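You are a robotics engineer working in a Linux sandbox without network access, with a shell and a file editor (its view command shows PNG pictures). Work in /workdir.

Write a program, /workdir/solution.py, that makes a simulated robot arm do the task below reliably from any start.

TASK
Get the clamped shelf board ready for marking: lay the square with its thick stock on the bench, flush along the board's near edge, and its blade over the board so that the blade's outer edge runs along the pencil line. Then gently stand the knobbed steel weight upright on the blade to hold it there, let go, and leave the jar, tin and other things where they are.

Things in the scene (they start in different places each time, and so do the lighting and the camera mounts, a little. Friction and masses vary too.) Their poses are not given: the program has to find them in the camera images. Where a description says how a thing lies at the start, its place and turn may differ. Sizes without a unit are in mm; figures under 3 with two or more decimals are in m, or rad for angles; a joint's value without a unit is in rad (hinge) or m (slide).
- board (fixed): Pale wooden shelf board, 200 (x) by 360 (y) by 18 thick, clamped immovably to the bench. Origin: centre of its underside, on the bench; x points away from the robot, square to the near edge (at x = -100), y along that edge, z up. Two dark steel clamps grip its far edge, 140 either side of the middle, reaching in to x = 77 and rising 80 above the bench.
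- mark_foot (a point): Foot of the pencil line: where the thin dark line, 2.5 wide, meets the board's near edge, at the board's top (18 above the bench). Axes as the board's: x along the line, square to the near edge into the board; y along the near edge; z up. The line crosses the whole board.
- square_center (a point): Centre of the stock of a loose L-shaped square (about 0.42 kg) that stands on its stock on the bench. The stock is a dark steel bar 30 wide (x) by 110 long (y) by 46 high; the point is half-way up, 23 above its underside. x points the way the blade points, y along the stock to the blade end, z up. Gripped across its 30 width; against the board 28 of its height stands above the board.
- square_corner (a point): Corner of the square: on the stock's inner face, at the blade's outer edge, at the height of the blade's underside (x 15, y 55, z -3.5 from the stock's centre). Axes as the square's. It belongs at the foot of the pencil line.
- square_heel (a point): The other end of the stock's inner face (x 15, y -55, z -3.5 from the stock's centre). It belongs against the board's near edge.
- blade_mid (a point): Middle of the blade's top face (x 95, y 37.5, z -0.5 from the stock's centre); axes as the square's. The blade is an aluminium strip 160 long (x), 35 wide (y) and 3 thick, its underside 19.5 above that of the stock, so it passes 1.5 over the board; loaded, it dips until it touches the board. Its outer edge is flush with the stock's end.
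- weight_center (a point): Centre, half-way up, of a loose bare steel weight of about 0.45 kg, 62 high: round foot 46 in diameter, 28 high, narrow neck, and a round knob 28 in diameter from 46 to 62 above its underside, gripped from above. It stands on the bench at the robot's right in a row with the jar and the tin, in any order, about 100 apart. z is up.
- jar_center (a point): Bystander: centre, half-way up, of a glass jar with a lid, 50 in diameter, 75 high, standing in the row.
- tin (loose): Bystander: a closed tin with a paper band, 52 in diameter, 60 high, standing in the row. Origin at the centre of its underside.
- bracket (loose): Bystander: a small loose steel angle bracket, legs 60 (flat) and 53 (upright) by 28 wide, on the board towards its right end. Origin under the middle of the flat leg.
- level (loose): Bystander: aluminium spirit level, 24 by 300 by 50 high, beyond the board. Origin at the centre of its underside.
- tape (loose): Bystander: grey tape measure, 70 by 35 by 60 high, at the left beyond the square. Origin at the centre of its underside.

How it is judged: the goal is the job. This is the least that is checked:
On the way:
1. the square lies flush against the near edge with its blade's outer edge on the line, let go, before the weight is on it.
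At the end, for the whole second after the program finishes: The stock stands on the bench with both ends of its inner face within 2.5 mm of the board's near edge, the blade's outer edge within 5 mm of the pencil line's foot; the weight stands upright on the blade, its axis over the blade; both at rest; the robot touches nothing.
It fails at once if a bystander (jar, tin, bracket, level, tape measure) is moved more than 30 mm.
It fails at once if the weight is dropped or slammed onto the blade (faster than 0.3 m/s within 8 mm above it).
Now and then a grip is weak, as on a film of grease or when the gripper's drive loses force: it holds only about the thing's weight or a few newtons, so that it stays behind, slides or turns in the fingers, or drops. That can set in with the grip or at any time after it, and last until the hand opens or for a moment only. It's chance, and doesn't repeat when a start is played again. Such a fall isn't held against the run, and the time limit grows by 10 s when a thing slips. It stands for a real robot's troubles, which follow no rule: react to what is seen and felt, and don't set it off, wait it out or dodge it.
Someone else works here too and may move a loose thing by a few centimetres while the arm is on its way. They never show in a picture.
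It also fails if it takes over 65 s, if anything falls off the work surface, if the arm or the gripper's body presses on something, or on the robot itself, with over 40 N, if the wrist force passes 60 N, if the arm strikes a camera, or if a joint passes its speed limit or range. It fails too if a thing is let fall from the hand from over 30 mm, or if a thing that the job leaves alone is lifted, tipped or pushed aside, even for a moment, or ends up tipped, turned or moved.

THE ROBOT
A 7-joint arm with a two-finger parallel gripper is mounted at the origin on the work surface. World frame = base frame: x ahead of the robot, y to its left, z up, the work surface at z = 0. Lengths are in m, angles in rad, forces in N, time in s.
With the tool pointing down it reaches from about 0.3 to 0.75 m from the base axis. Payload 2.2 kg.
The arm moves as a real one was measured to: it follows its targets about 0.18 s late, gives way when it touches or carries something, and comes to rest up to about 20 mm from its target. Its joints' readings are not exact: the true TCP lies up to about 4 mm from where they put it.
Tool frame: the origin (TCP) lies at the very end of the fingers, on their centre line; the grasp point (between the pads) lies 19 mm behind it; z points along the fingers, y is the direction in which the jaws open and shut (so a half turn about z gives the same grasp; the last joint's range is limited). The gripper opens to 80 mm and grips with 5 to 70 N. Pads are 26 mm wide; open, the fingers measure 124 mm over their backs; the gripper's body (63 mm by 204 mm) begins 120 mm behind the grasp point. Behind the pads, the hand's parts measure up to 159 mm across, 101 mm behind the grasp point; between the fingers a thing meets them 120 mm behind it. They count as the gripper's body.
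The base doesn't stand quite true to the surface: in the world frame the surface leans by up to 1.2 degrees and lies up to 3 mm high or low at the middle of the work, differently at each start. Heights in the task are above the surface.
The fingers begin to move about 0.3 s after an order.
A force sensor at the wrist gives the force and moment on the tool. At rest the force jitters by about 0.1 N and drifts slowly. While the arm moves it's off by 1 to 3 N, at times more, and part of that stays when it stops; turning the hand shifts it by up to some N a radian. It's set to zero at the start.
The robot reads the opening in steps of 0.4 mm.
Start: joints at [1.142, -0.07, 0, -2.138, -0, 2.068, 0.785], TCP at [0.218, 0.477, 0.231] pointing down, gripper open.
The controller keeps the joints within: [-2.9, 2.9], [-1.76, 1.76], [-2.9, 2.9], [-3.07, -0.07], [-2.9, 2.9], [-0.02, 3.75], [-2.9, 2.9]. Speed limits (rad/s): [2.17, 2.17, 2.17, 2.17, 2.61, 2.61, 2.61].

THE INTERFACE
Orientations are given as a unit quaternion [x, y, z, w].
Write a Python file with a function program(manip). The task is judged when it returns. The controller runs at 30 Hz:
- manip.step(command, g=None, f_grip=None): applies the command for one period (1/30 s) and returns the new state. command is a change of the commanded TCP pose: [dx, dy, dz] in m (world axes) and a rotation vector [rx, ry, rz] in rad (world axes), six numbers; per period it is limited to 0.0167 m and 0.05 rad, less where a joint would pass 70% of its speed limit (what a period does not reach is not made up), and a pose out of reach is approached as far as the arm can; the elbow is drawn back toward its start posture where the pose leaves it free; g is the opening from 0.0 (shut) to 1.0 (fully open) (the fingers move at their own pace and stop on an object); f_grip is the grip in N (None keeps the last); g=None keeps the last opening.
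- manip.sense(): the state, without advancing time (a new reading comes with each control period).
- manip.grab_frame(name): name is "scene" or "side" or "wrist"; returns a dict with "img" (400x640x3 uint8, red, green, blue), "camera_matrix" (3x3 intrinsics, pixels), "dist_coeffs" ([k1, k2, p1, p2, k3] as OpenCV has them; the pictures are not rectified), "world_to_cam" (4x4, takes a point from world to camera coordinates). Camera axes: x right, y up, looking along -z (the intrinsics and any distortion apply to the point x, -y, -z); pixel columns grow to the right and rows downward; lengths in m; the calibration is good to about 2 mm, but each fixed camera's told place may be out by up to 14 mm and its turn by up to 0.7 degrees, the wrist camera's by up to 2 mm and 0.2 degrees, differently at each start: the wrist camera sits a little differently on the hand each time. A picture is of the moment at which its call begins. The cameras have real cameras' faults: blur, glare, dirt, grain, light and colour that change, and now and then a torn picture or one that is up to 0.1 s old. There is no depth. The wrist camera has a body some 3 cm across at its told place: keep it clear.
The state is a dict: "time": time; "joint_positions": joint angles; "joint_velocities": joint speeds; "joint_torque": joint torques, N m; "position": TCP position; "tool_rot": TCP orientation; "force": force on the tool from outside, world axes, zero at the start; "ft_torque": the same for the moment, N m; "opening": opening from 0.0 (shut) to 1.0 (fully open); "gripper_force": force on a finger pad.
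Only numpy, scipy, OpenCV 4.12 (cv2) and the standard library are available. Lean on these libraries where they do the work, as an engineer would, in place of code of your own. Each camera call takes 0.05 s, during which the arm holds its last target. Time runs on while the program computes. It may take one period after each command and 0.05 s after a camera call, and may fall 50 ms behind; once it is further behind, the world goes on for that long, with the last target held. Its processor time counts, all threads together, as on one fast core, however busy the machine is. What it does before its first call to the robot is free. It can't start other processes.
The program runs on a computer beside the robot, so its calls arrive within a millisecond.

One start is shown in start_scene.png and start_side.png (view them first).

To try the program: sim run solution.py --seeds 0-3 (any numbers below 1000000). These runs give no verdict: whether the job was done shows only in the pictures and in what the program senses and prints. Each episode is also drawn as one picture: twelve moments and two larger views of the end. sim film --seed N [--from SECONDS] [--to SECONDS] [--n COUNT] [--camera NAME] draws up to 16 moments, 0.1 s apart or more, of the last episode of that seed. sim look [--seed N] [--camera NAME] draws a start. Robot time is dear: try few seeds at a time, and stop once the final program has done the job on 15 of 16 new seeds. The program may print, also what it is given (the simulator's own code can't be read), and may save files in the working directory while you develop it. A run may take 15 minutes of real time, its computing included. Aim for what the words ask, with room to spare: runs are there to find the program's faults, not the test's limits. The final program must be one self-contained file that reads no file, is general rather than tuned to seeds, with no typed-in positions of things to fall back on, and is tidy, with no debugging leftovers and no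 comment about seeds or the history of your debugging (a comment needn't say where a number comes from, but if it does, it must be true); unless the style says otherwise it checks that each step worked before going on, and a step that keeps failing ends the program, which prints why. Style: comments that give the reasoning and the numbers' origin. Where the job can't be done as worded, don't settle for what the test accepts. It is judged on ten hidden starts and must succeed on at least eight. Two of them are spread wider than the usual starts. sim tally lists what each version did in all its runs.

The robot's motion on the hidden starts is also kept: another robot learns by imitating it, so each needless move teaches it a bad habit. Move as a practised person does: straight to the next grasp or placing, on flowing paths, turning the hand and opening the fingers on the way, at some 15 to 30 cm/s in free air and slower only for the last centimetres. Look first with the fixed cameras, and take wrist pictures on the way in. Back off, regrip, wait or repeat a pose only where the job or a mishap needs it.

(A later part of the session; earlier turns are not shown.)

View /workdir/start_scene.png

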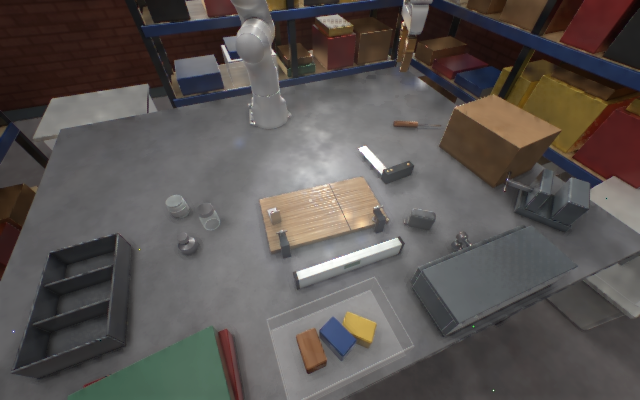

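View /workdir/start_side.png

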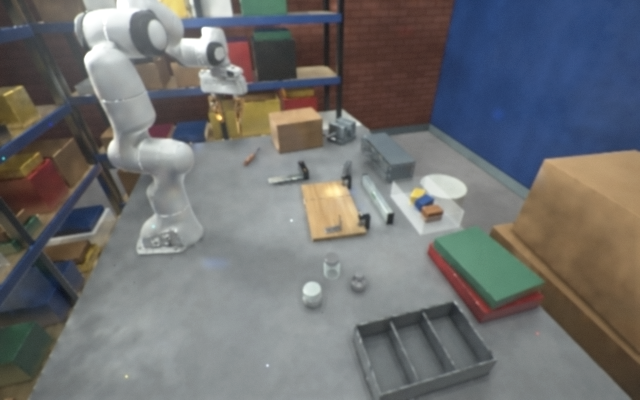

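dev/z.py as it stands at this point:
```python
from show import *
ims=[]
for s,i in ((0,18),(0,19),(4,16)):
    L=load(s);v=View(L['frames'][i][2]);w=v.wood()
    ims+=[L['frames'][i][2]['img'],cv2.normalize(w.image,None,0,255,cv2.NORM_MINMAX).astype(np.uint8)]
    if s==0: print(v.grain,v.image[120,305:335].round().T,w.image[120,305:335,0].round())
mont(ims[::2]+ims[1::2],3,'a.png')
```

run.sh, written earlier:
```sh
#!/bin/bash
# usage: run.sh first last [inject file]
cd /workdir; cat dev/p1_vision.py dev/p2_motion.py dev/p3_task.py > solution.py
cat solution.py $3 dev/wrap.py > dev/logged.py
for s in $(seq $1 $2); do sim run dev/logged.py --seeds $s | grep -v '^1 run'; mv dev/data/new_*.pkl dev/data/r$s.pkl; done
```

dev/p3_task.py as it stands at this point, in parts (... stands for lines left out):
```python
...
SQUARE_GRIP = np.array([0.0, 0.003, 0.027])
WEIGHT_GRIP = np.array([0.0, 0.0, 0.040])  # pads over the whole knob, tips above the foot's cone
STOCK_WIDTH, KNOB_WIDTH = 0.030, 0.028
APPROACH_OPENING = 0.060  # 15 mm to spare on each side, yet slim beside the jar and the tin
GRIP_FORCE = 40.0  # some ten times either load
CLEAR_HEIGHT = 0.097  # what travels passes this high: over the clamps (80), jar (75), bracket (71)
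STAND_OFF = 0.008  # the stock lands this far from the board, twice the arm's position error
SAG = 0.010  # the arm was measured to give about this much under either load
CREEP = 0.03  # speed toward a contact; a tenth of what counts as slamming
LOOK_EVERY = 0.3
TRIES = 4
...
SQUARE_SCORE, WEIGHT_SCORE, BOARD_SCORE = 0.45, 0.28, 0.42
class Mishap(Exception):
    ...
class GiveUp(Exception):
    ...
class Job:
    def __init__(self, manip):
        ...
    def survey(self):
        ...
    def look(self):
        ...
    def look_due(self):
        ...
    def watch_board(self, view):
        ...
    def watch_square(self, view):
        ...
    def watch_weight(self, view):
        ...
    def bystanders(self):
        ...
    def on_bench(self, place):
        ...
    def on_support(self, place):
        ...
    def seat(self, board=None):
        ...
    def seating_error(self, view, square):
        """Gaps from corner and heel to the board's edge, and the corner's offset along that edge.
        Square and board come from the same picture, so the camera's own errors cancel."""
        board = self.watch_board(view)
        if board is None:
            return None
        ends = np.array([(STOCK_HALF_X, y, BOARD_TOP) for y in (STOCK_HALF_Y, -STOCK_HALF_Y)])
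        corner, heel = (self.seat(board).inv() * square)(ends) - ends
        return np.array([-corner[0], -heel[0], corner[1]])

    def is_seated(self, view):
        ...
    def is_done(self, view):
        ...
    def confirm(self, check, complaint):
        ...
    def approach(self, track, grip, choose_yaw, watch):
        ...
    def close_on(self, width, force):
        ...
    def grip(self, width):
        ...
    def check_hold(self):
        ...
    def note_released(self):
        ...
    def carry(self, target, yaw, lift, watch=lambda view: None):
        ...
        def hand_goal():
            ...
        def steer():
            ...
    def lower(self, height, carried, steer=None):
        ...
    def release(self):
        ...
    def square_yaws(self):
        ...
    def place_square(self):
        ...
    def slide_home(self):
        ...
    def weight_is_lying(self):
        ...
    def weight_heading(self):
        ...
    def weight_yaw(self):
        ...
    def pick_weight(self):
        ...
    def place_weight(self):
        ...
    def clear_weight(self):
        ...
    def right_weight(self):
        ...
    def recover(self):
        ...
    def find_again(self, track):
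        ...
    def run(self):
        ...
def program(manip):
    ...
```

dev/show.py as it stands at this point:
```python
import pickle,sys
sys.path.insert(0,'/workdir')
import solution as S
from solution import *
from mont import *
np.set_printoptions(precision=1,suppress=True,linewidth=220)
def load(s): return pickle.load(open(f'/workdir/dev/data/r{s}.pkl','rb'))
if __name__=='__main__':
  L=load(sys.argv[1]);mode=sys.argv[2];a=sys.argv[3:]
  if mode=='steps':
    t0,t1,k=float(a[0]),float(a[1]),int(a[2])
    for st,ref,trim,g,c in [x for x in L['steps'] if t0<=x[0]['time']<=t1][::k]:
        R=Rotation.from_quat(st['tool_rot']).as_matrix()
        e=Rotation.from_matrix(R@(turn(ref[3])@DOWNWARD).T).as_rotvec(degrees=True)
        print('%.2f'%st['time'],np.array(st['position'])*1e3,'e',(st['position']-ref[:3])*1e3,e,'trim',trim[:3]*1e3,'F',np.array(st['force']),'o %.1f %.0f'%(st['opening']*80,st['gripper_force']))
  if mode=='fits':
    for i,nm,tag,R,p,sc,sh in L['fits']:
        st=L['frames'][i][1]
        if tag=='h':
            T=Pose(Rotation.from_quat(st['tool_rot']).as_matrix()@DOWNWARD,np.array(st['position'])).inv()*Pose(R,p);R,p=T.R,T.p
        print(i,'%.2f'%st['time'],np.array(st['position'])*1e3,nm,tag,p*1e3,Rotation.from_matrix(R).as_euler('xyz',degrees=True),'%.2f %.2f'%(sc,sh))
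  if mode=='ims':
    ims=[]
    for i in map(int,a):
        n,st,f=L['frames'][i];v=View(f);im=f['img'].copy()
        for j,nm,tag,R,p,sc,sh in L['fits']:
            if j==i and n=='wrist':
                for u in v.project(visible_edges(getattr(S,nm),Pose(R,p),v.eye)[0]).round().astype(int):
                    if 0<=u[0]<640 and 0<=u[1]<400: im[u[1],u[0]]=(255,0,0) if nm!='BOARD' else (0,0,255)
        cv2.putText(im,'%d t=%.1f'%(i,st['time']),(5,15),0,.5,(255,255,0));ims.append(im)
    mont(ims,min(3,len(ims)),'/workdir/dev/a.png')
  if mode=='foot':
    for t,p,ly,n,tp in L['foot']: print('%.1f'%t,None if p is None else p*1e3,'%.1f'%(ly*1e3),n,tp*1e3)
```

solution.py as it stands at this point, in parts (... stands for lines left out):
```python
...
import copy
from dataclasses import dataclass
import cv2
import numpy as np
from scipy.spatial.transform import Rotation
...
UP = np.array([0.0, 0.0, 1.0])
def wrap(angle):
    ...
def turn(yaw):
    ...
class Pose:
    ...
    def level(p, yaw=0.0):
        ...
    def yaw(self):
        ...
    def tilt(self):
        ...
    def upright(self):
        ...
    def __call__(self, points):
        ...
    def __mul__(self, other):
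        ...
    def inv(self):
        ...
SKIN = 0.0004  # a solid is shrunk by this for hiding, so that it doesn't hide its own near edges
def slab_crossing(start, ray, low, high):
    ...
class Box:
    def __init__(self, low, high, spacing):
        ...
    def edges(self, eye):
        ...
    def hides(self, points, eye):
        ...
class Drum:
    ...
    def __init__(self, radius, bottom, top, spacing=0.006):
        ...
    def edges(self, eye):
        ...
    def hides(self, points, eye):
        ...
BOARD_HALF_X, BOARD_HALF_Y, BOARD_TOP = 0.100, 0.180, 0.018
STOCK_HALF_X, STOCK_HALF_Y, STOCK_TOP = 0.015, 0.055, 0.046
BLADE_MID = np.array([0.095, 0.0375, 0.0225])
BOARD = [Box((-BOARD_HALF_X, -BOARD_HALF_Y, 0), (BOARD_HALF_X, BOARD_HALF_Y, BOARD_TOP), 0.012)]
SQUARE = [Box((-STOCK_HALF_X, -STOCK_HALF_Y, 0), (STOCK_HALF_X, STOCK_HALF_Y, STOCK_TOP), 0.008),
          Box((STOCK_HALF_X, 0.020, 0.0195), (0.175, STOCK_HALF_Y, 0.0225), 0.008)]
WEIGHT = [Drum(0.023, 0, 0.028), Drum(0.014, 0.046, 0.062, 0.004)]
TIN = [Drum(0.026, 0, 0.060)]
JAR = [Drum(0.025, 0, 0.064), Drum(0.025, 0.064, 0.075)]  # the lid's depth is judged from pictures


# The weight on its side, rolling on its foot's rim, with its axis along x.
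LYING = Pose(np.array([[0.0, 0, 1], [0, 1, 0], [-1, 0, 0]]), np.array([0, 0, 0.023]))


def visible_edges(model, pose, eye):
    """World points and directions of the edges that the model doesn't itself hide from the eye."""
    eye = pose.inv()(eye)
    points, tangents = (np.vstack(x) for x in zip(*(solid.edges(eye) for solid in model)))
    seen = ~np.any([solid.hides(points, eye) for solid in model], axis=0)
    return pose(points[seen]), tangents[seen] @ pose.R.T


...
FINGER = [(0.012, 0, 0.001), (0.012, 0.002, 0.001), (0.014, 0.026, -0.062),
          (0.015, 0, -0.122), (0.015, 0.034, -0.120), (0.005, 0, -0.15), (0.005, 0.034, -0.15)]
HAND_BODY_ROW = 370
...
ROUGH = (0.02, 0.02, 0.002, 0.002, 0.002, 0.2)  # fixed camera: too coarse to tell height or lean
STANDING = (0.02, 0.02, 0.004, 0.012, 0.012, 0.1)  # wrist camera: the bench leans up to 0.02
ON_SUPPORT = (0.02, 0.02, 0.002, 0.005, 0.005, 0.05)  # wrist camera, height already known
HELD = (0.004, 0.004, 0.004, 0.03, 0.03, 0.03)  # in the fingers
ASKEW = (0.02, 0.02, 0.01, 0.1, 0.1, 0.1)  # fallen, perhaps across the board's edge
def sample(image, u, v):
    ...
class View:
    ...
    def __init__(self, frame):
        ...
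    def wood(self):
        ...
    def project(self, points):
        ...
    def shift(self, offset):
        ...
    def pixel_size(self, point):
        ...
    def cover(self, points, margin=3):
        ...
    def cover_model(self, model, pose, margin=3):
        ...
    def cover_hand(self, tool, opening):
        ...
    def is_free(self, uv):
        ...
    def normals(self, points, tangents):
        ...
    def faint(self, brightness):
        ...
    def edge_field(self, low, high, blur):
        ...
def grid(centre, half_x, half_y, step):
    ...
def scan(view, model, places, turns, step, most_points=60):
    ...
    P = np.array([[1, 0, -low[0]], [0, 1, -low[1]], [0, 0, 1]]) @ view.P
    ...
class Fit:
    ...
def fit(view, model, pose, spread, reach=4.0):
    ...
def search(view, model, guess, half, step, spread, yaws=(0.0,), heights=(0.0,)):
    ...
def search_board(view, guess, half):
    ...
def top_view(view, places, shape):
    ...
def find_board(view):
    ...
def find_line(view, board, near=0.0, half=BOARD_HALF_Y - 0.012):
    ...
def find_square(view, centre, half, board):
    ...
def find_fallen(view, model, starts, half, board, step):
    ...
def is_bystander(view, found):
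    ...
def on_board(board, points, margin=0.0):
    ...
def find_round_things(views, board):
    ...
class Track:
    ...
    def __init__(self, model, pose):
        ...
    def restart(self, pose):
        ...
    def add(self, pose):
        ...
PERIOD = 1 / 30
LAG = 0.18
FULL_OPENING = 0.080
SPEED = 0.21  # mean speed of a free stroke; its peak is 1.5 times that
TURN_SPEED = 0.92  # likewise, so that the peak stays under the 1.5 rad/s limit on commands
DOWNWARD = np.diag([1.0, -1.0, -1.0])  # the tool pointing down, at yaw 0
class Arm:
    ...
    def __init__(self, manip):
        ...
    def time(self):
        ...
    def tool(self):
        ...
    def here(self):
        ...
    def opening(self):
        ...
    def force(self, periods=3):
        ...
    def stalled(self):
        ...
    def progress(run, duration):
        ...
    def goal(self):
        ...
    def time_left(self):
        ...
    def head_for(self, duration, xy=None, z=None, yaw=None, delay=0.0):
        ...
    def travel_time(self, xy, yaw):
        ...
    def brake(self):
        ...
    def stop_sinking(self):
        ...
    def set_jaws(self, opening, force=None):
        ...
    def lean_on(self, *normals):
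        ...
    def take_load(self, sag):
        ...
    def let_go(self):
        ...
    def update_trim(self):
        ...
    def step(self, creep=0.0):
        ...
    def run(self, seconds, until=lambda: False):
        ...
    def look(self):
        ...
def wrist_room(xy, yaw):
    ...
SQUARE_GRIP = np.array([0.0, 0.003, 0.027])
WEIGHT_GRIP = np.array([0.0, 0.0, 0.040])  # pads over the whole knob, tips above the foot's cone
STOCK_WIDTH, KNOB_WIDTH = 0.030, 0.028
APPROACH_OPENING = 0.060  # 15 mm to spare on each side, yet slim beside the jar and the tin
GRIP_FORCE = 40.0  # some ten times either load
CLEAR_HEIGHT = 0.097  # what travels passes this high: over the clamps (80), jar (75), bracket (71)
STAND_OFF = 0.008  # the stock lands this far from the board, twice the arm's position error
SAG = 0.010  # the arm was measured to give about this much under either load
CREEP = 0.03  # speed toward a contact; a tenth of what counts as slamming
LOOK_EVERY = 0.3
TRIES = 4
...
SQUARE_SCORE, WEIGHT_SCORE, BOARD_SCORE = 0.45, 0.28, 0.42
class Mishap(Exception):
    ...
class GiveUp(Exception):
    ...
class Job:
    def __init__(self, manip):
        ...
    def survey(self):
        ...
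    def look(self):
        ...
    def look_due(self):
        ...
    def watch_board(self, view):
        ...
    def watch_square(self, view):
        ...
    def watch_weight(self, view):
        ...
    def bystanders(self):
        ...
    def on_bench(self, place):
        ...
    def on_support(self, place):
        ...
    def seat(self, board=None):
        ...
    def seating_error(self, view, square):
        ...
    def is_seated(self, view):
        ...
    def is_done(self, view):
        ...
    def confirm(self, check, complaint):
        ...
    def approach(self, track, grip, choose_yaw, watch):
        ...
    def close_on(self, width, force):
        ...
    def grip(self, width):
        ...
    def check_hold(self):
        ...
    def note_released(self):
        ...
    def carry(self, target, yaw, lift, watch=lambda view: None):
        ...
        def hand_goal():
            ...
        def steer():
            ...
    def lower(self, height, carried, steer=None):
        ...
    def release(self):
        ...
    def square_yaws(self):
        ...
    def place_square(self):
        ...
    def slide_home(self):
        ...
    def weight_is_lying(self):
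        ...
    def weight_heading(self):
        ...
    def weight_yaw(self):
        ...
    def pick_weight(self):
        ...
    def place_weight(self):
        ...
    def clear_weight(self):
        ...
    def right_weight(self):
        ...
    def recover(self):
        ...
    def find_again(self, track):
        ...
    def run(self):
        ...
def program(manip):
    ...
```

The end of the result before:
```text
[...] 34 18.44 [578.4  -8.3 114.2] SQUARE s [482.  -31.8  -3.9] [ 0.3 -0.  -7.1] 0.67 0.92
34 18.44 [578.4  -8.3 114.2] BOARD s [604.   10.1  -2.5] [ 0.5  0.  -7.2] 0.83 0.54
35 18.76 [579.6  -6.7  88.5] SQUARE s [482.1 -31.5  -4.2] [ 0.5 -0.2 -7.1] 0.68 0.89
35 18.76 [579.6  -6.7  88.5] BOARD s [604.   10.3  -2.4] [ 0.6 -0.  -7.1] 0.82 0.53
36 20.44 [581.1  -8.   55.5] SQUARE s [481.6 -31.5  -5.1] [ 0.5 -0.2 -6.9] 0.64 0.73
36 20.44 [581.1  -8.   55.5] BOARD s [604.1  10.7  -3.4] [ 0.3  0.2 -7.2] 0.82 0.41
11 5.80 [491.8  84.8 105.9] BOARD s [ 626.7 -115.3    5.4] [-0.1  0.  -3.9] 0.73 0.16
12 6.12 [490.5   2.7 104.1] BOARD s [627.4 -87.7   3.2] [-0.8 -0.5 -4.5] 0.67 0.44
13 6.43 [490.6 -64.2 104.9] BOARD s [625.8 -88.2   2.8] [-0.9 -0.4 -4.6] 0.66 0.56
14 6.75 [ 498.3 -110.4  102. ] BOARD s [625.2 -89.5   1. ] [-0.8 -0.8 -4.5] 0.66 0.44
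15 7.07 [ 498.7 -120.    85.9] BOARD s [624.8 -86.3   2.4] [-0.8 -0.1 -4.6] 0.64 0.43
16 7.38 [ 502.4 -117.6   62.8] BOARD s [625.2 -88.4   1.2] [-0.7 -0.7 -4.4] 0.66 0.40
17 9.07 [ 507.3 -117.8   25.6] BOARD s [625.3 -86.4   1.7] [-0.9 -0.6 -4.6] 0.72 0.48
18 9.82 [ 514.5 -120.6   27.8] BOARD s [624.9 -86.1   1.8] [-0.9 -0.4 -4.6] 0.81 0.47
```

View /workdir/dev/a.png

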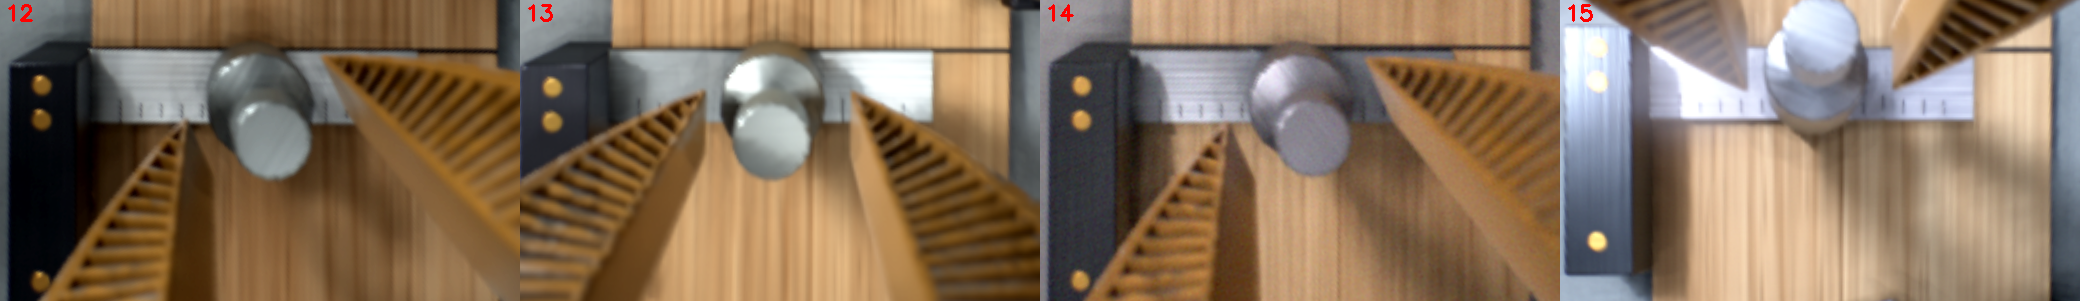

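```bash
cd /workdir/dev; python3 - <<'E'
s=open('p3_task.py').read()
s=s.replace('''        corner, heel = (self.seat(board).inv() * square)(ends) - ends
''','''        to_seat = self.seat(board).inv()
        seen, eye = to_seat(square(ends)), to_seat(view.eye)
        if np.abs(seen[:, 2] - BOARD_TOP).max() < 0.008:
            # It stands on the bench, so the board's top gives its distance better than its size does.
            seen = eye + (seen - eye) * (BOARD_TOP - eye[2]) / (seen[:, 2:] - eye[2])
        corner, heel = seen - ends
''')
open('p3_task.py','w').write(s)
E
mk(){ cat > inj_$1.py <<E

_I={}
def INJECT(j,g,f):
    t=j.arm.time
    if 't' not in _I and j.in_hand and j.busy_with is j.$2: _I['t']=t+$3
    if 't' in _I and _I['t']<=t<_I['t']+0.35: return 0.5,f
    return g,f
E
}
mk a square 0.1; mk b square 1.4; mk c weight 1.3; mk d weight 0.3
./run.sh 18 18 dev/inj_a.py; ./run.sh 21 21 dev/inj_b.py; ./run.sh 19 19 dev/inj_c.py; ./run.sh 20 20 dev/inj_d.py
```

```text
seed 18: ran (27.02 s, 0.62 s of it while the program computed)
  peaks (forces smoothed over 0.04 s; joint_speed as a share of its limit): {'wrist_N': 10.39, 'joint_speed': 0.45}; upsets: ['square was moved 35 mm at 2.1 s']
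  printed:
    5.9 s: it slipped out of the fingers
    Done: the square is on the line and the weight stands on its blade.
    approach@0.1 grip@4.1 carry@4.8 recover@5.9 release@5.9 approach@6.9 grip@8.4 carry@9.1 slide_home@15.3 [-0.6 -0.5 -1.3]@16.0 release@16.0 [-0.2 -0.1 -1.5]@16.8 approach@16.8 grip@19.6 carry@20.3 [0.8 0.3 -3.1]@22.4 [-0.2 0.1 -2.6]@22.7 [0.2 0.2 -2.8]@23.0 [0.5 0.5 -2.6]@23.3 release@24.3 [0.1 0.2 -1.9]@25.0
seed 18 drawn, picture: /workdir/pics/film_45_18.png
seed 21: ran (27.95 s, 0.42 s of it while the program computed)
  peaks (forces smoothed over 0.04 s; joint_speed as a share of its limit): {'wrist_N': 9.94, 'joint_speed': 0.66}
  printed:
    6.8 s: it slipped out of the fingers
    Done: the square is on the line and the weight stands on its blade.
    approach@0.1 grip@3.8 carry@4.5 recover@6.8 release@6.8 find_again@7.9 approach@9.3 grip@11.6 carry@12.3 slide_home@15.8 [-1.2 -1.5 -1.7]@16.5 release@16.5 [-0.8 -0.9 -1.4]@17.2 approach@17.2 grip@20.4 carry@21.1 [-1.9 -0.6 1.1]@22.7 [0.9 0.9 -1.6]@23.1 [-0.2 -0.1 -1.6]@23.4 [0.8 -0.6 -2.4]@23.7 [1.1 -0.1 -2.5]@24.0 [0.9 -0.3 -2.5]@24.3 release@25.2 [0.6 -1.2 -2.8]@26.0
seed 21 drawn, picture: /workdir/pics/film_46_21.png
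seed 19: stopped at 41.38 s: the program stopped with an error, or used up its computing time (41.38 s, 1.29 s of it while the program computed)
  peaks (forces smoothed over 0.04 s; joint_speed as a share of its limit): {'wrist_N': 16.01, 'joint_speed': 0.6}
  printed:
    Traceback (most recent call last):
      File "/workdir/dev/logged.py", line 1279, in program
        _pk.dump(_L,open('dev/data/new_%d.pkl'%_tm.time_ns(),'wb'))
        ~~~~~~~~^^^^^^^^^^^^^^^^^^^^^^^^^^^^^^^^^^^^^^^^^^^^^^^^^^^
    OSError: [Errno 27] File too large
    15.8 s: it slipped out of the fingers
    23.8 s: the hand did not get onto it
    27.4 s: the fingers met something on the way down
    33.2 s: the hand did not get onto it
    40.9 s: the hand did not get onto it
    Stopped: 5 tries have failed.
    approach@0.1 grip@3.1 carry@3.8 slide_home@8.0 [-0.4 -0.7 0.4]@8.7 release@8.7 [-0.4 -0.4 0.7]@9.4 approach@9.4 grip@12.9 carry@13.6 [0.2 -0.0 -0.6]@15.7 recover@15.8 release@15.8 find_again@16.9 right_weight@18.3 approach@18.3 recover@23.8 release@23.8 find_again@24.1 right_weight@25.5 approach@25.5 recover@27.4 release@27.4 find_again@27.6 right_weight@29.1 approach@29.1 recover@33.2 release@33.2 find_again@33.5 right_weight@36.4 approach@36.4
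seed 19 drawn, picture: /workdir/pics/film_47_19.png
seed 20: ran (20.92 s, 1.07 s of it while the program computed)
  peaks (forces smoothed over 0.04 s; joint_speed as a share of its limit): {'wrist_N': 11.62, 'joint_speed': 0.66}; upsets: ['square was moved 26 mm at 1.7 s']
  printed:
    14.6 s: it slipped out of the fingers
    Stopped: the weight can't be found.
    approach@0.1 grip@3.5 carry@4.2 slide_home@8.3 [-0.5 -0.3 -0.5]@8.8 release@8.8 [-0.2 -0.1 -0.6]@9.6 approach@9.6 grip@12.7 carry@13.4 recover@14.6 release@14.6 find_again@15.7
seed 20 drawn, picture: /workdir/pics/film_48_20.png
```

```bash
cd /workdir; sim film --seed 19 --from 15.3 --to 28 --n 12 --camera wrist; cd dev; python3 show.py 20 steps 13.4 16 3; python3 show.py 20 fits | tail -n 24; python3 -c "
from show import *
L=load(20);print([(i,f[0],round(f[1]['time'],1)) for i,f in enumerate(L['frames'])][-9:])"; python3 show.py 20 ims -7 -6 -5 -4 -3 -2; ls -t ../pics | head -1
```

View /workdir/dev/a.png

```text
picture: /workdir/pics/part_0_19.png
13.42 [ 581.  -391.4   43.4] e [ 1.2 -0.9 -1.4] [ 0.1 -0.   0.4] trim [-0.3 -1.7  2.8] F [-3.  -0.6  1.5] o 23.9 40
13.52 [ 581.1 -391.4   43.6] e [ 1.3 -0.9 -5.4] [ 0.1 -0.   0.5] trim [-0.7 -1.4 13.2] F [-2.  -1.2 -3.6] o 23.9 40
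13.62 [ 581.2 -391.7   44.3] e [  1.4  -1.1 -15.7] [ 0.  -0.1  0.6] trim [-1.1 -1.  12.8] F [-2.8 -0.8 -4.5] o 23.9 40
13.72 [ 582.4 -392.5   47.9] e [  2.6  -2.  -27.7] [-0.1 -0.3  0.7] trim [-2.  -0.4 12.7] F [-2.5 -1.2 -5.4] o 23.9 40
13.82 [ 584.1 -393.6   56.4] e [  4.3  -3.1 -36.6] [-0.4 -0.6  0.7] trim [-3.9  1.  12.7] F [-1.6 -1.8 -5.4] o 23.9 40
13.92 [ 582.9 -392.7   70.3] e [  3.1  -2.2 -39.8] [-0.3 -0.6  0.6] trim [-5.1  1.8 12.8] F [-2.2 -1.4 -6.5] o 23.9 40
14.07 [ 579.3 -389.7   98.4] e [ -0.6  -0.5 -26. ] [ 0.  -0.2  0.3] trim [-4.5  1.3 12.8] F [-2.  -1.4 -4.8] o 24.6 24
14.17 [ 579.3 -389.   117. ] e [ -1.3  -7.  -16.6] [-0.1 -0.4  0.3] trim [-3.3 -0.6 13. ] F [-3.5 -1.2 -0.2] o 31.7 0
14.27 [ 580.6 -387.5  132.9] e [ -1.3 -18.3  -2.7] [-0.2 -0.7  0.2] trim [-3.6  1.  12.3] F [-3.8 -2.2  0.1] o 38.7 0
14.37 [ 582.5 -381.2  142.9] e [ -1.2 -29.7   7.4] [-0.1 -0.8  0.1] trim [-4.2  2.   7.5] F [-2.8 -1.1  0.5] o 39.8 0
14.47 [ 586.3 -369.4  145.2] e [  0.5 -39.6   9.7] [ 0.1 -0.7 -0.1] trim [-6.4  1.4  3.5] F [-1.6 -2.6  2. ] o 33.8 0
14.57 [ 587.8 -350.5  140.4] e [ -0.6 -45.9   4.8] [ 0.5  0.1 -0.1] trim [-8.1  1.6  2.4] F [-3.  -2.5 -0.7] o 24.3 0
14.67 [ 588.9 -326.5  133.9] e [ -2.3 -49.6  -1.6] [ 0.8  0.9 -0.1] trim [-8.2  1.6 -5. ] F [-1.5 -2.6  0.4] o 14.4 0
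14.77 [ 593.1 -300.   129.5] e [ -0.4 -46.2  -6. ] [ 0.6  0.9 -0. ] trim [-9.4  1.7 -1.6] F [-0.2 -2.9 -2. ] o 4.6 0
14.87 [ 596.5 -271.7  126.1] e [  2.4 -23.6  -9.5] [0.3 0.6 0. ] trim [-11.6   1.9   2.6] F [-2.5 -1.5 -0.1] o 0.7 0
14.97 [ 595.8 -248.9  126.8] e [ 1.8 -0.7 -8.8] [0.2 0.6 0.3] trim [-11.9   1.9   6. ] F [-1.4  1.  -0.4] o 1.8 0
15.07 [ 592.7 -239.5  131.8] e [-1.3  8.6 -3.8] [0.1 0.6 0.4] trim [-10.5  -2.8   6.2] F [-1.8  0.2  1. ] o 9.5 0
15.17 [ 590.  -241.   137.4] e [-4.1  7.2  1.9] [0.  0.3 0.1] trim [-8.2 -6.1  3.8] F [-3.8 -1.3  0.7] o 19.3 0
15.27 [ 588.3 -246.4  140. ] e [-5.8  1.8  4.5] [-0.1  0.1 -0.3] trim [-5.8 -5.4  0.9] F [-2.  -1.4  0. ] o 29.2 0
15.37 [ 586.8 -250.   139.4] e [-7.3 -1.9  3.9] [-0.1  0.  -0.7] trim [-3.1 -3.1 -0.4] F [-2.5 -1.6  0.6] o 39.0 0
15.47 [ 586.8 -250.2  138.1] e [-7.3 -2.   2.5] [-0.1  0.1 -0.7] trim [-0.6 -1.9 -0.9] F [-2.3 -0.9  0.3] o 49.3 0
15.62 [ 588.  -248.3  135.7] e [-6.1 -0.2  0.2] [-0.   0.1 -0.5] trim [ 1.2 -1.9 -0.7] F [-2.3 -1.  -0.5] o 59.1 0
15.77 [ 588.8 -246.9  134.5] e [-5.3  1.3 -1.2] [ 0.   0.1 -0.4] trim [ 2.4 -2.9  0.4] F [-2.2 -0.9 -0. ] o 59.8 0
15.87 [ 588.9 -246.8  134.5] e [-5.2  1.3 -2.6] [ 0.   0.1 -0.4] trim [ 3.8 -3.7  1. ] F [-2.3 -1.  -0. ] o 60.2 0
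15.97 [ 589.5 -247.1  135.2] e [-4.6  1.1 -4.6] [-0.  -0.  -0.4] trim [ 5.1 -4.   0.9] F [-2.4 -1.   0.1] o 60.2 0
16 8.85 [523.  -44.   24.9] BOARD s [637.1   9.2  -0.6] [-1.1 -0.7  1.4] 0.64 0.45
17 9.60 [529.4 -44.5  26.1] SQUARE s [523.1 -46.   -0.4] [-0.5 -0.4  1.3] 0.80 1.00
17 9.60 [529.4 -44.5  26.1] BOARD s [636.4  23.   -0.5] [-1.1 -0.5  1.4] 0.80 0.43
18 10.72 [ 536.2 -146.2  106.5] WEIGHT s [ 583.3 -388.9    7.2] [-0.  0. -0.] 0.58 0.33
19 11.03 [ 553.3 -229.4  103.6] WEIGHT s [ 583.2 -390.5    5.1] [-0.   0.1 -0. ] 0.48 1.00
19 11.03 [ 553.3 -229.4  103.6] TIN s [ 580.6 -394.5    4.1] [-0. -0. -0.] 0.19 1.00
19 11.03 [ 553.3 -229.4  103.6] JAR s [ 579.8 -398.1    5.4] [ 0.  -0.1 -0. ] 0.17 0.86
20 11.35 [ 566.3 -307.1  104.1] WEIGHT s [ 580.9 -390.3    5. ] [-0.  0.  0.] 0.43 1.00
20 11.35 [ 566.3 -307.1  104.1] TIN s [ 579.1 -393.5    4.8] [0. 0. 0.] 0.24 1.00
20 11.35 [ 566.3 -307.1  104.1] JAR s [ 578.9 -392.2    4.8] [ 0. -0.  0.] 0.24 1.00
21 11.67 [ 577.4 -368.   103.3] WEIGHT s [ 580.  -390.5    2.5] [-0. -0.  0.] 0.45 1.00
21 11.67 [ 577.4 -368.   103.3] TIN s [ 581.4 -377.8    1.2] [-0.  0. -0.] 0.23 1.00
21 11.67 [ 577.4 -368.   103.3] JAR s [ 580.3 -383.5    2.6] [ 0. -0. -0.] 0.25 1.00
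22 11.98 [ 584.  -391.3   98.1] WEIGHT s [ 579.5 -390.6    4.8] [-0. -0.  0.] 0.37 1.00
22 11.98 [ 584.  -391.3   98.1] TIN s [ 589.5 -380.2    5.3] [-0. -0.  0.] 0.23 1.00
22 11.98 [ 584.  -391.3   98.1] JAR s [ 580.4 -386.     5. ] [-0.   0.1 -0. ] 0.23 1.00
23 12.30 [ 582.2 -387.6   82. ] WEIGHT s [ 579.8 -390.5    4.8] [-0.  0.  0.] 0.35 1.00
23 12.30 [ 582.2 -387.6   82. ] TIN s [ 581.6 -388.     4.5] [-0.1 -0.  -0. ] 0.17 1.00
23 12.30 [ 582.2 -387.6   82. ] JAR s [ 580.6 -385.1    5.2] [-0.  0. -0.] 0.22 1.00
24 13.98 [ 581.1 -391.3   82.1] WEIGHT h [ -0.1   0.1 -43.3] [ -0.8   0.  -92. ] 0.48 0.55
24 13.98 [ 581.1 -391.3   82.1] WEIGHT h [ -0.4   0.3 -45.1] [ -0.4   0.2 -92. ] 0.48 0.54
24 13.98 [ 581.1 -391.3   82.1] WEIGHT h [ -0.8   0.3 -47.2] [  0.1   0.3 -92. ] 0.46 0.58
25 15.53 [ 587.2 -249.5  137. ] WEIGHT s [ 532.1 -325.7    6.2] [ 0. -0.  0.] 0.27 0.42
26 15.68 [ 588.4 -247.5  134.9] WEIGHT s [ 533.8 -317.4    6. ] [ 0.  0. -0.] 0.28 0.43
[(22, 'wrist', 12.0), (23, 'wrist', 12.3), (24, 'wrist', 14.0), (25, 'wrist', 15.5), (26, 'wrist', 15.7), (27, 'wrist', 17.1), (28, 'wrist', 18.7), (29, 'scene', 19.5), (30, 'side', 19.6)]
part_0_19.png
```

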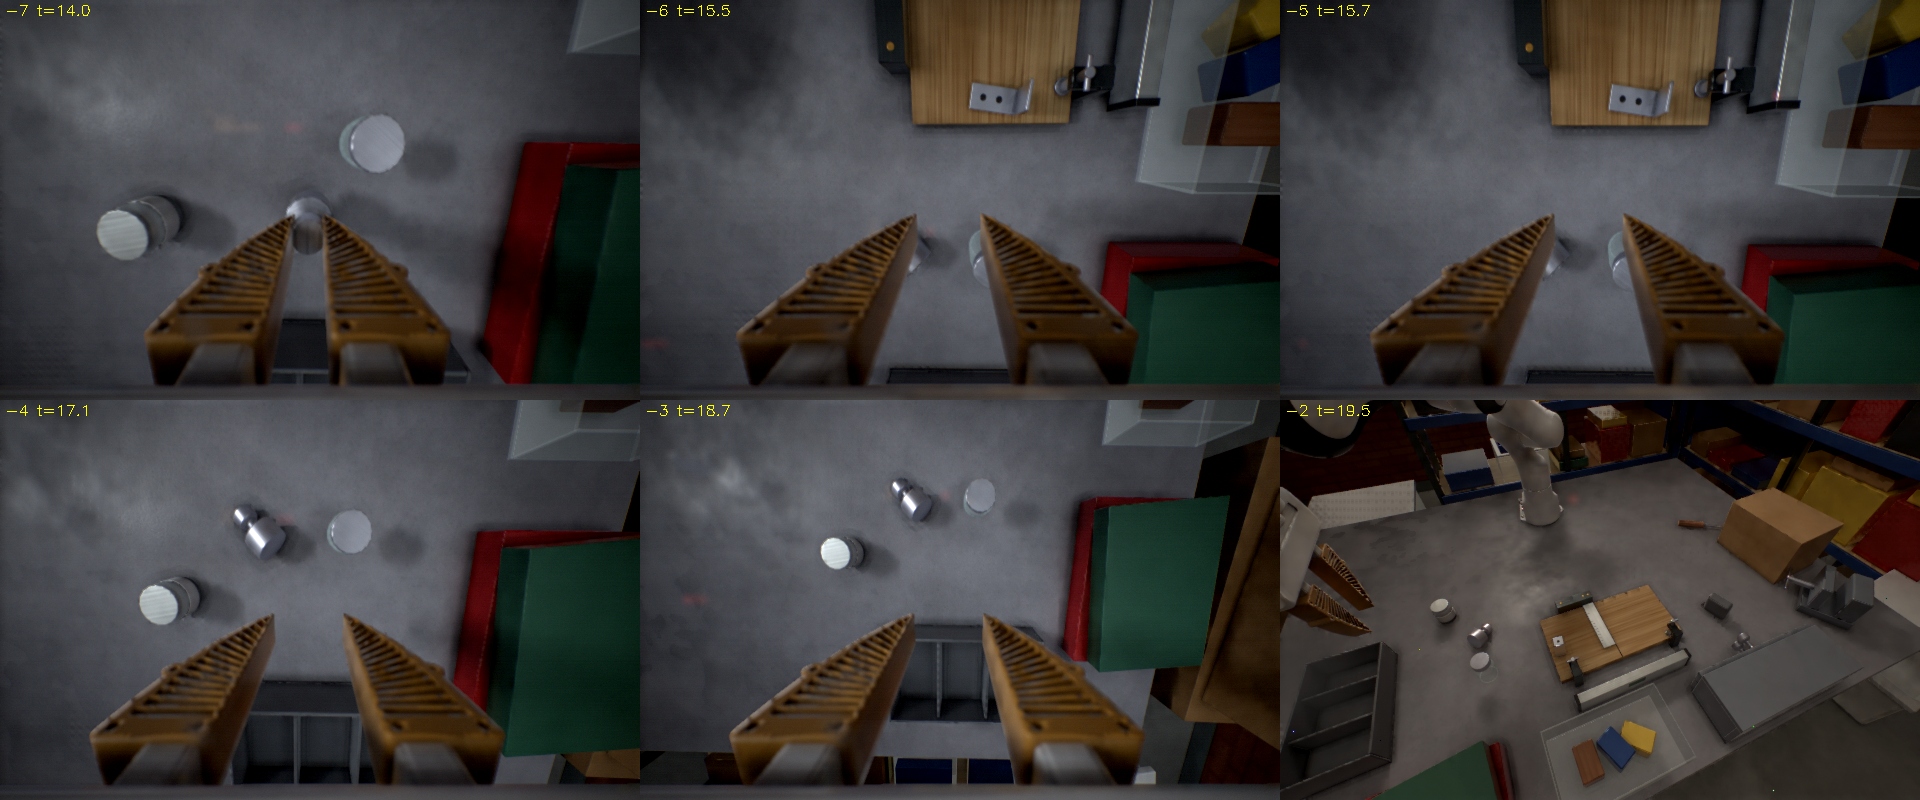

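View /workdir/pics/part_0_19.png

```bash
cd /workdir/dev; rm -f data/r19.pkl; cat > z.py <<'E'
from show import *
L=load(20);ims=[]
board=Pose.level([.636,.02,0],.02)
for i in (27,28):
    n,st,f=L['frames'][i];v=View(f);v.cover_hand(Pose(Rotation.from_quat(st['tool_rot']).as_matrix(),np.array(st['position'])),st['opening']*.08)
    pl=[.589,-.33,.005]
    F=find_fallen(v,WEIGHT,[Pose.level(pl),Pose.level(pl)*LYING],.1,board,.003)
    for x in F[:6]: print(i,x.pose.p*1e3,'%.2f %.2f %.2f'%(x.pose.tilt,x.score,x.shown),is_bystander(v,x))
    pose=[x for x in F if x.pose.tilt>1][0].pose
    k=8;r=40;c=v.project(pose((0,0,.03))).round().astype(int)
    im=cv2.resize(f['img'][c[1]-r:c[1]+r,c[0]-r:c[0]+r],None,fx=k,fy=k,interpolation=cv2.INTER_CUBIC)
    for u in (v.project(visible_edges(WEIGHT,pose,v.eye)[0])-c+r+.5)*k: cv2.circle(im,tuple(u.astype(int).tolist()),2,(255,0,0),-1)
    ims.append(im)
mont(ims,2,'a.png')
E
python3 z.py
```

View /workdir/dev/a.png

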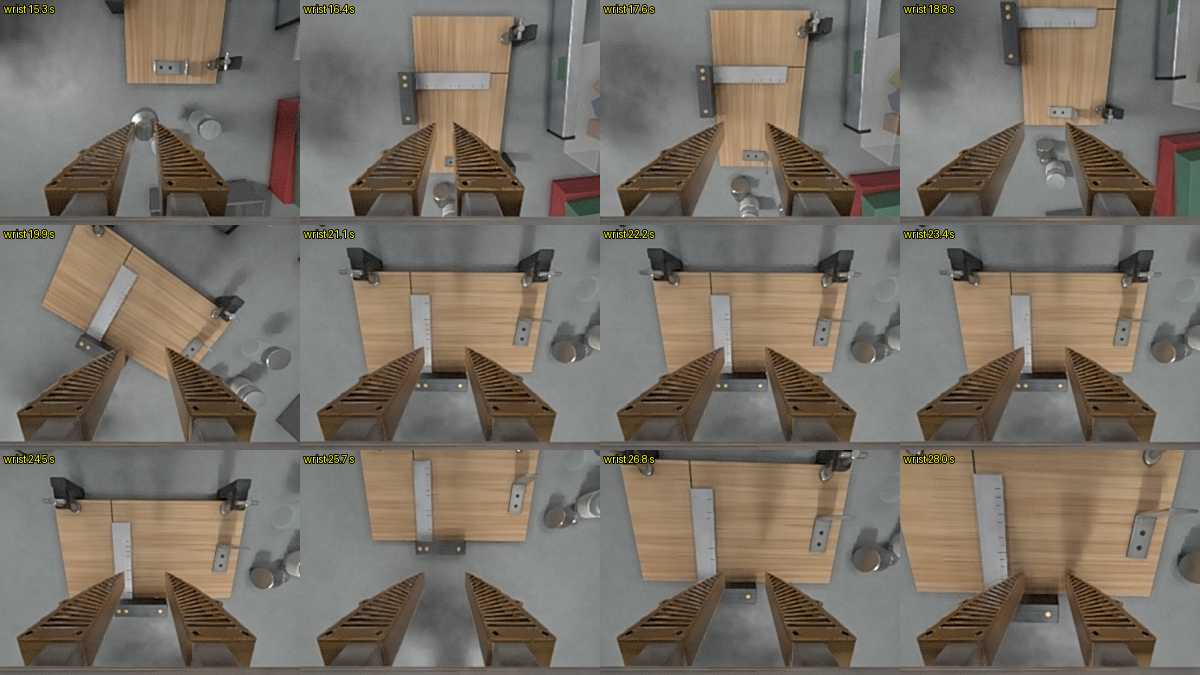

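```text
27 [ 643.6 -323.7    7.2] 0.00 0.23 1.00 True
27 [ 510.9 -317.3   28. ] 1.57 0.22 1.00 False
27 [ 508.4 -322.8   27.3] 1.57 0.21 1.00 False
27 [ 543.6 -311.4   28.1] 1.57 0.18 1.00 True
27 [ 555.8 -337.6    4.7] 0.00 0.18 1.00 True
27 [ 528.4 -330.5    4.8] 0.00 0.16 1.00 True
28 [ 638.2 -317.4    5.9] 0.00 0.33 1.00 True
28 [ 547.1 -288.3   27.7] 1.57 0.26 1.00 False
28 [ 528.7 -333.9    5. ] 0.00 0.24 1.00 True
28 [ 548.1 -288.3   27.5] 1.57 0.24 1.00 False
28 [ 529.  -328.8    5.5] 0.00 0.22 1.00 True
28 [ 553.2 -343.9    5.3] 0.00 0.18 1.00 True
```

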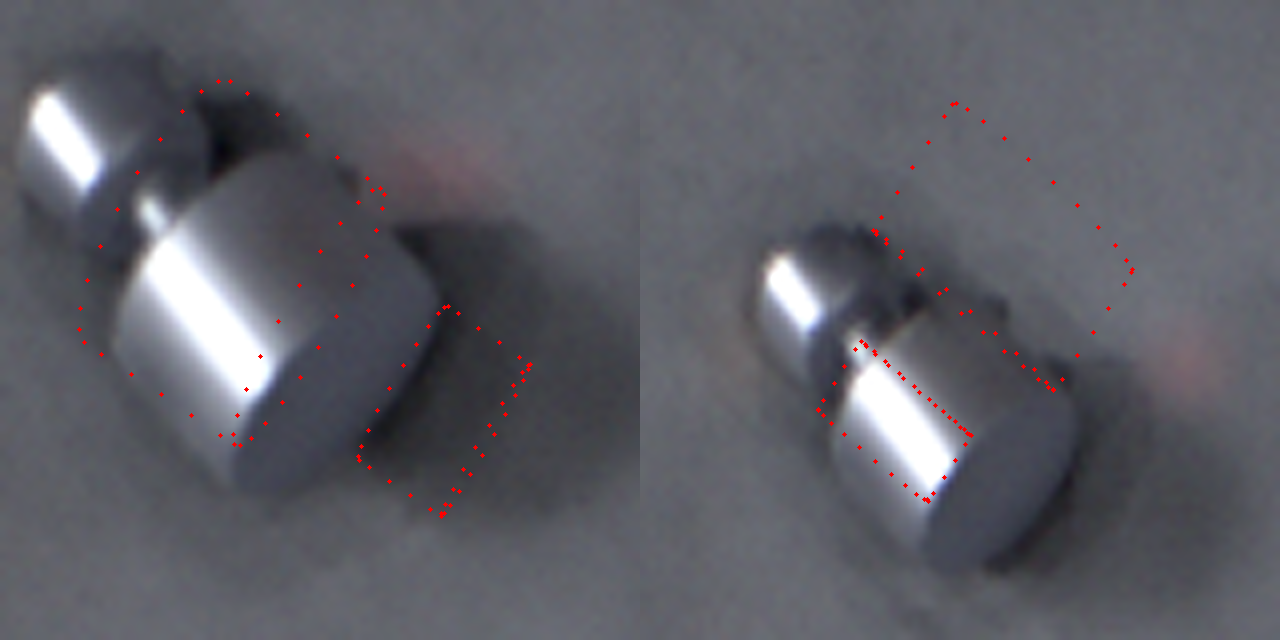

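```bash
cd /workdir/dev; python3 - <<'E'
s=open('p1_vision.py').read()
a=s.index("# The weight on its side");b=s.index("def visible_edges")
s=s[:a]+'''# The weight on its side, knob toward x. It rests on the foot's upper rim and the knob's upper rim,
# so its axis dips by atan((23 - 14) / (62 - 28)) and its underside's centre is 29.5 mm up.
LYING = Pose(Rotation.from_rotvec([0, np.pi / 2 + np.arctan2(9, 34), 0]).as_matrix(), 0.0295 * UP)


'''+s[b:]
open('p1_vision.py','w').write(s)
s=open('wrap.py').read()
s=s.replace("        _pk.dump(","        _L['frames']=[(n,st,dict(f,img=cv2.imencode('.png',f['img'])[1])) for n,st,f in _L['frames']]\n        _pk.dump(")
open('wrap.py','w').write(s)
s=open('show.py').read()
s=s.replace("def load(s): return pickle.load(open(f'/workdir/dev/data/r{s}.pkl','rb'))","""def load(s):
    L=pickle.load(open(f'/workdir/dev/data/r{s}.pkl','rb'))
    for n,st,f in L['frames']:
        if f['img'].ndim<3: f['img']=cv2.imdecode(f['img'],1)
    return L""").replace("        n,st,f=L['frames'][i];v=View(f);im","        i%=len(L['frames']);n,st,f=L['frames'][i];v=View(f);im")
open('show.py','w').write(s)
E
cat p1_vision.py p2_motion.py p3_task.py > ../solution.py; python3 z.py
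```

View /workdir/dev/a.png

```text
27 [ 540.5 -343.9   33.8] 1.83 0.30 1.00 False
27 [ 547.1 -301.2   33.2] 1.83 0.24 1.00 False
27 [ 643.6 -323.7    7.2] 0.00 0.23 1.00 True
27 [ 555.3 -311.    33.4] 1.83 0.23 1.00 False
27 [ 511.9 -316.4   34.4] 1.83 0.18 1.00 True
27 [ 555.8 -337.6    4.7] 0.00 0.18 1.00 True
28 [ 539.7 -344.1   33.7] 1.83 0.33 1.00 True
28 [ 638.2 -317.4    5.9] 0.00 0.33 1.00 True
28 [ 507.3 -320.9   33.9] 1.83 0.26 1.00 False
28 [ 528.7 -333.9    5. ] 0.00 0.24 1.00 True
28 [ 529.  -328.8    5.5] 0.00 0.22 1.00 True
28 [ 563.2 -344.3   33.7] 1.83 0.19 1.00 True
```

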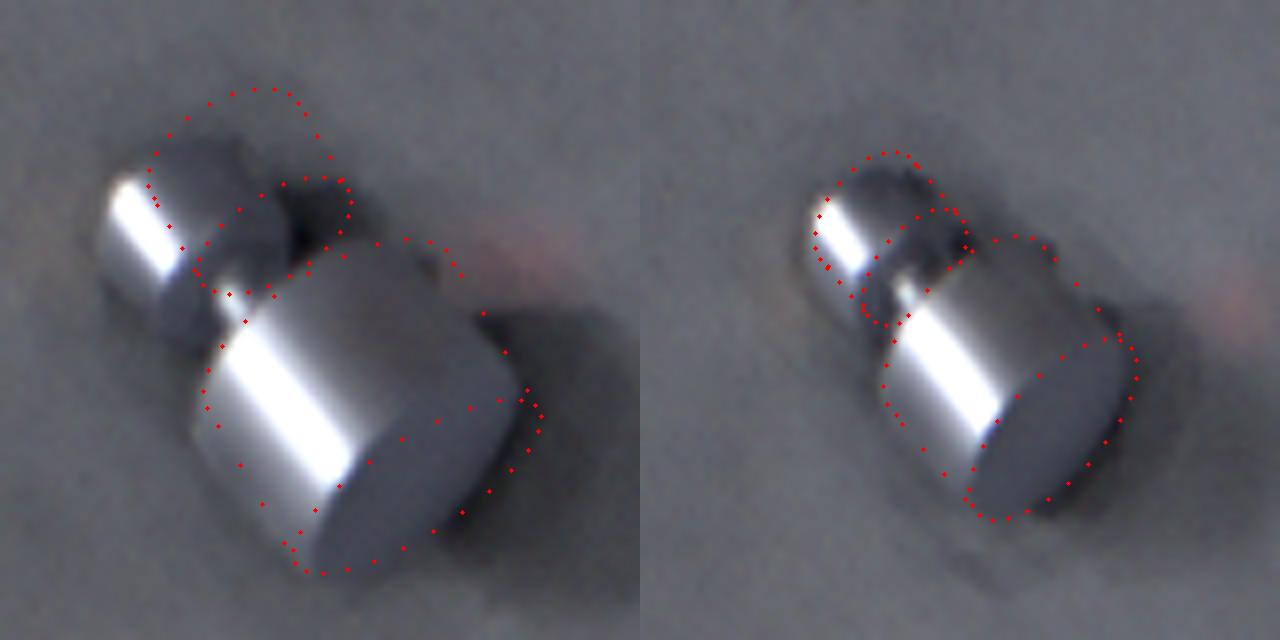

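```bash
cd /workdir/dev; cat > z.py <<'E'
from show import *
L=load(20);ims=[]
for i in (27,28):
    n,st,f=L['frames'][i];v=View(f)
    res=[]
    for tl,z in ((90,.023),(97,.026),(105,.0295),(112,.032)):
        g=Pose.level([.54,-.344,.005],np.radians(130))*Pose(Rotation.from_euler('y',tl,degrees=True).as_matrix(),z*UP)
        x=search(v,WEIGHT,g,.012,.001,ON_SUPPORT,np.radians(np.arange(-30,31,3)))
        print(i,tl,x.pose.p*1e3,'%.2f'%x.score,np.degrees(np.arctan2(*x.pose.R[1::-1,2])));res.append(x)
    pose=max(res,key=lambda x:x.score).pose
    k=8;r=40;c=v.project(pose((0,0,.03))).round().astype(int)
    im=cv2.resize(f['img'][c[1]-r:c[1]+r,c[0]-r:c[0]+r],None,fx=k,fy=k,interpolation=cv2.INTER_CUBIC)
    for u in (v.project(visible_edges(WEIGHT,pose,v.eye)[0])-c+r+.5)*k: cv2.circle(im,tuple(u.astype(int).tolist()),2,(255,0,0),-1)
    ims.append(im)
mont(ims,2,'a.png')
E
python3 z.py
```

View /workdir/dev/a.png

```text
27 90 [ 539.3 -345.1   28.2] 0.22 127.32046253833815
27 97 [ 539.5 -343.8   30.5] 0.27 129.92757933875518
27 105 [ 539.7 -344.5   33.8] 0.29 123.17547944997881
27 112 [ 540.8 -344.3   37.4] 0.25 124.83544618621944
28 90 [ 541.6 -345.6   28.2] 0.20 136.9526050408611
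28 97 [ 538.8 -345.2   31.1] 0.26 149.88900594872078
28 105 [ 539.9 -344.    33.8] 0.34 135.4714430884729
28 112 [ 541.5 -344.6   37.8] 0.38 136.1584782512047
```

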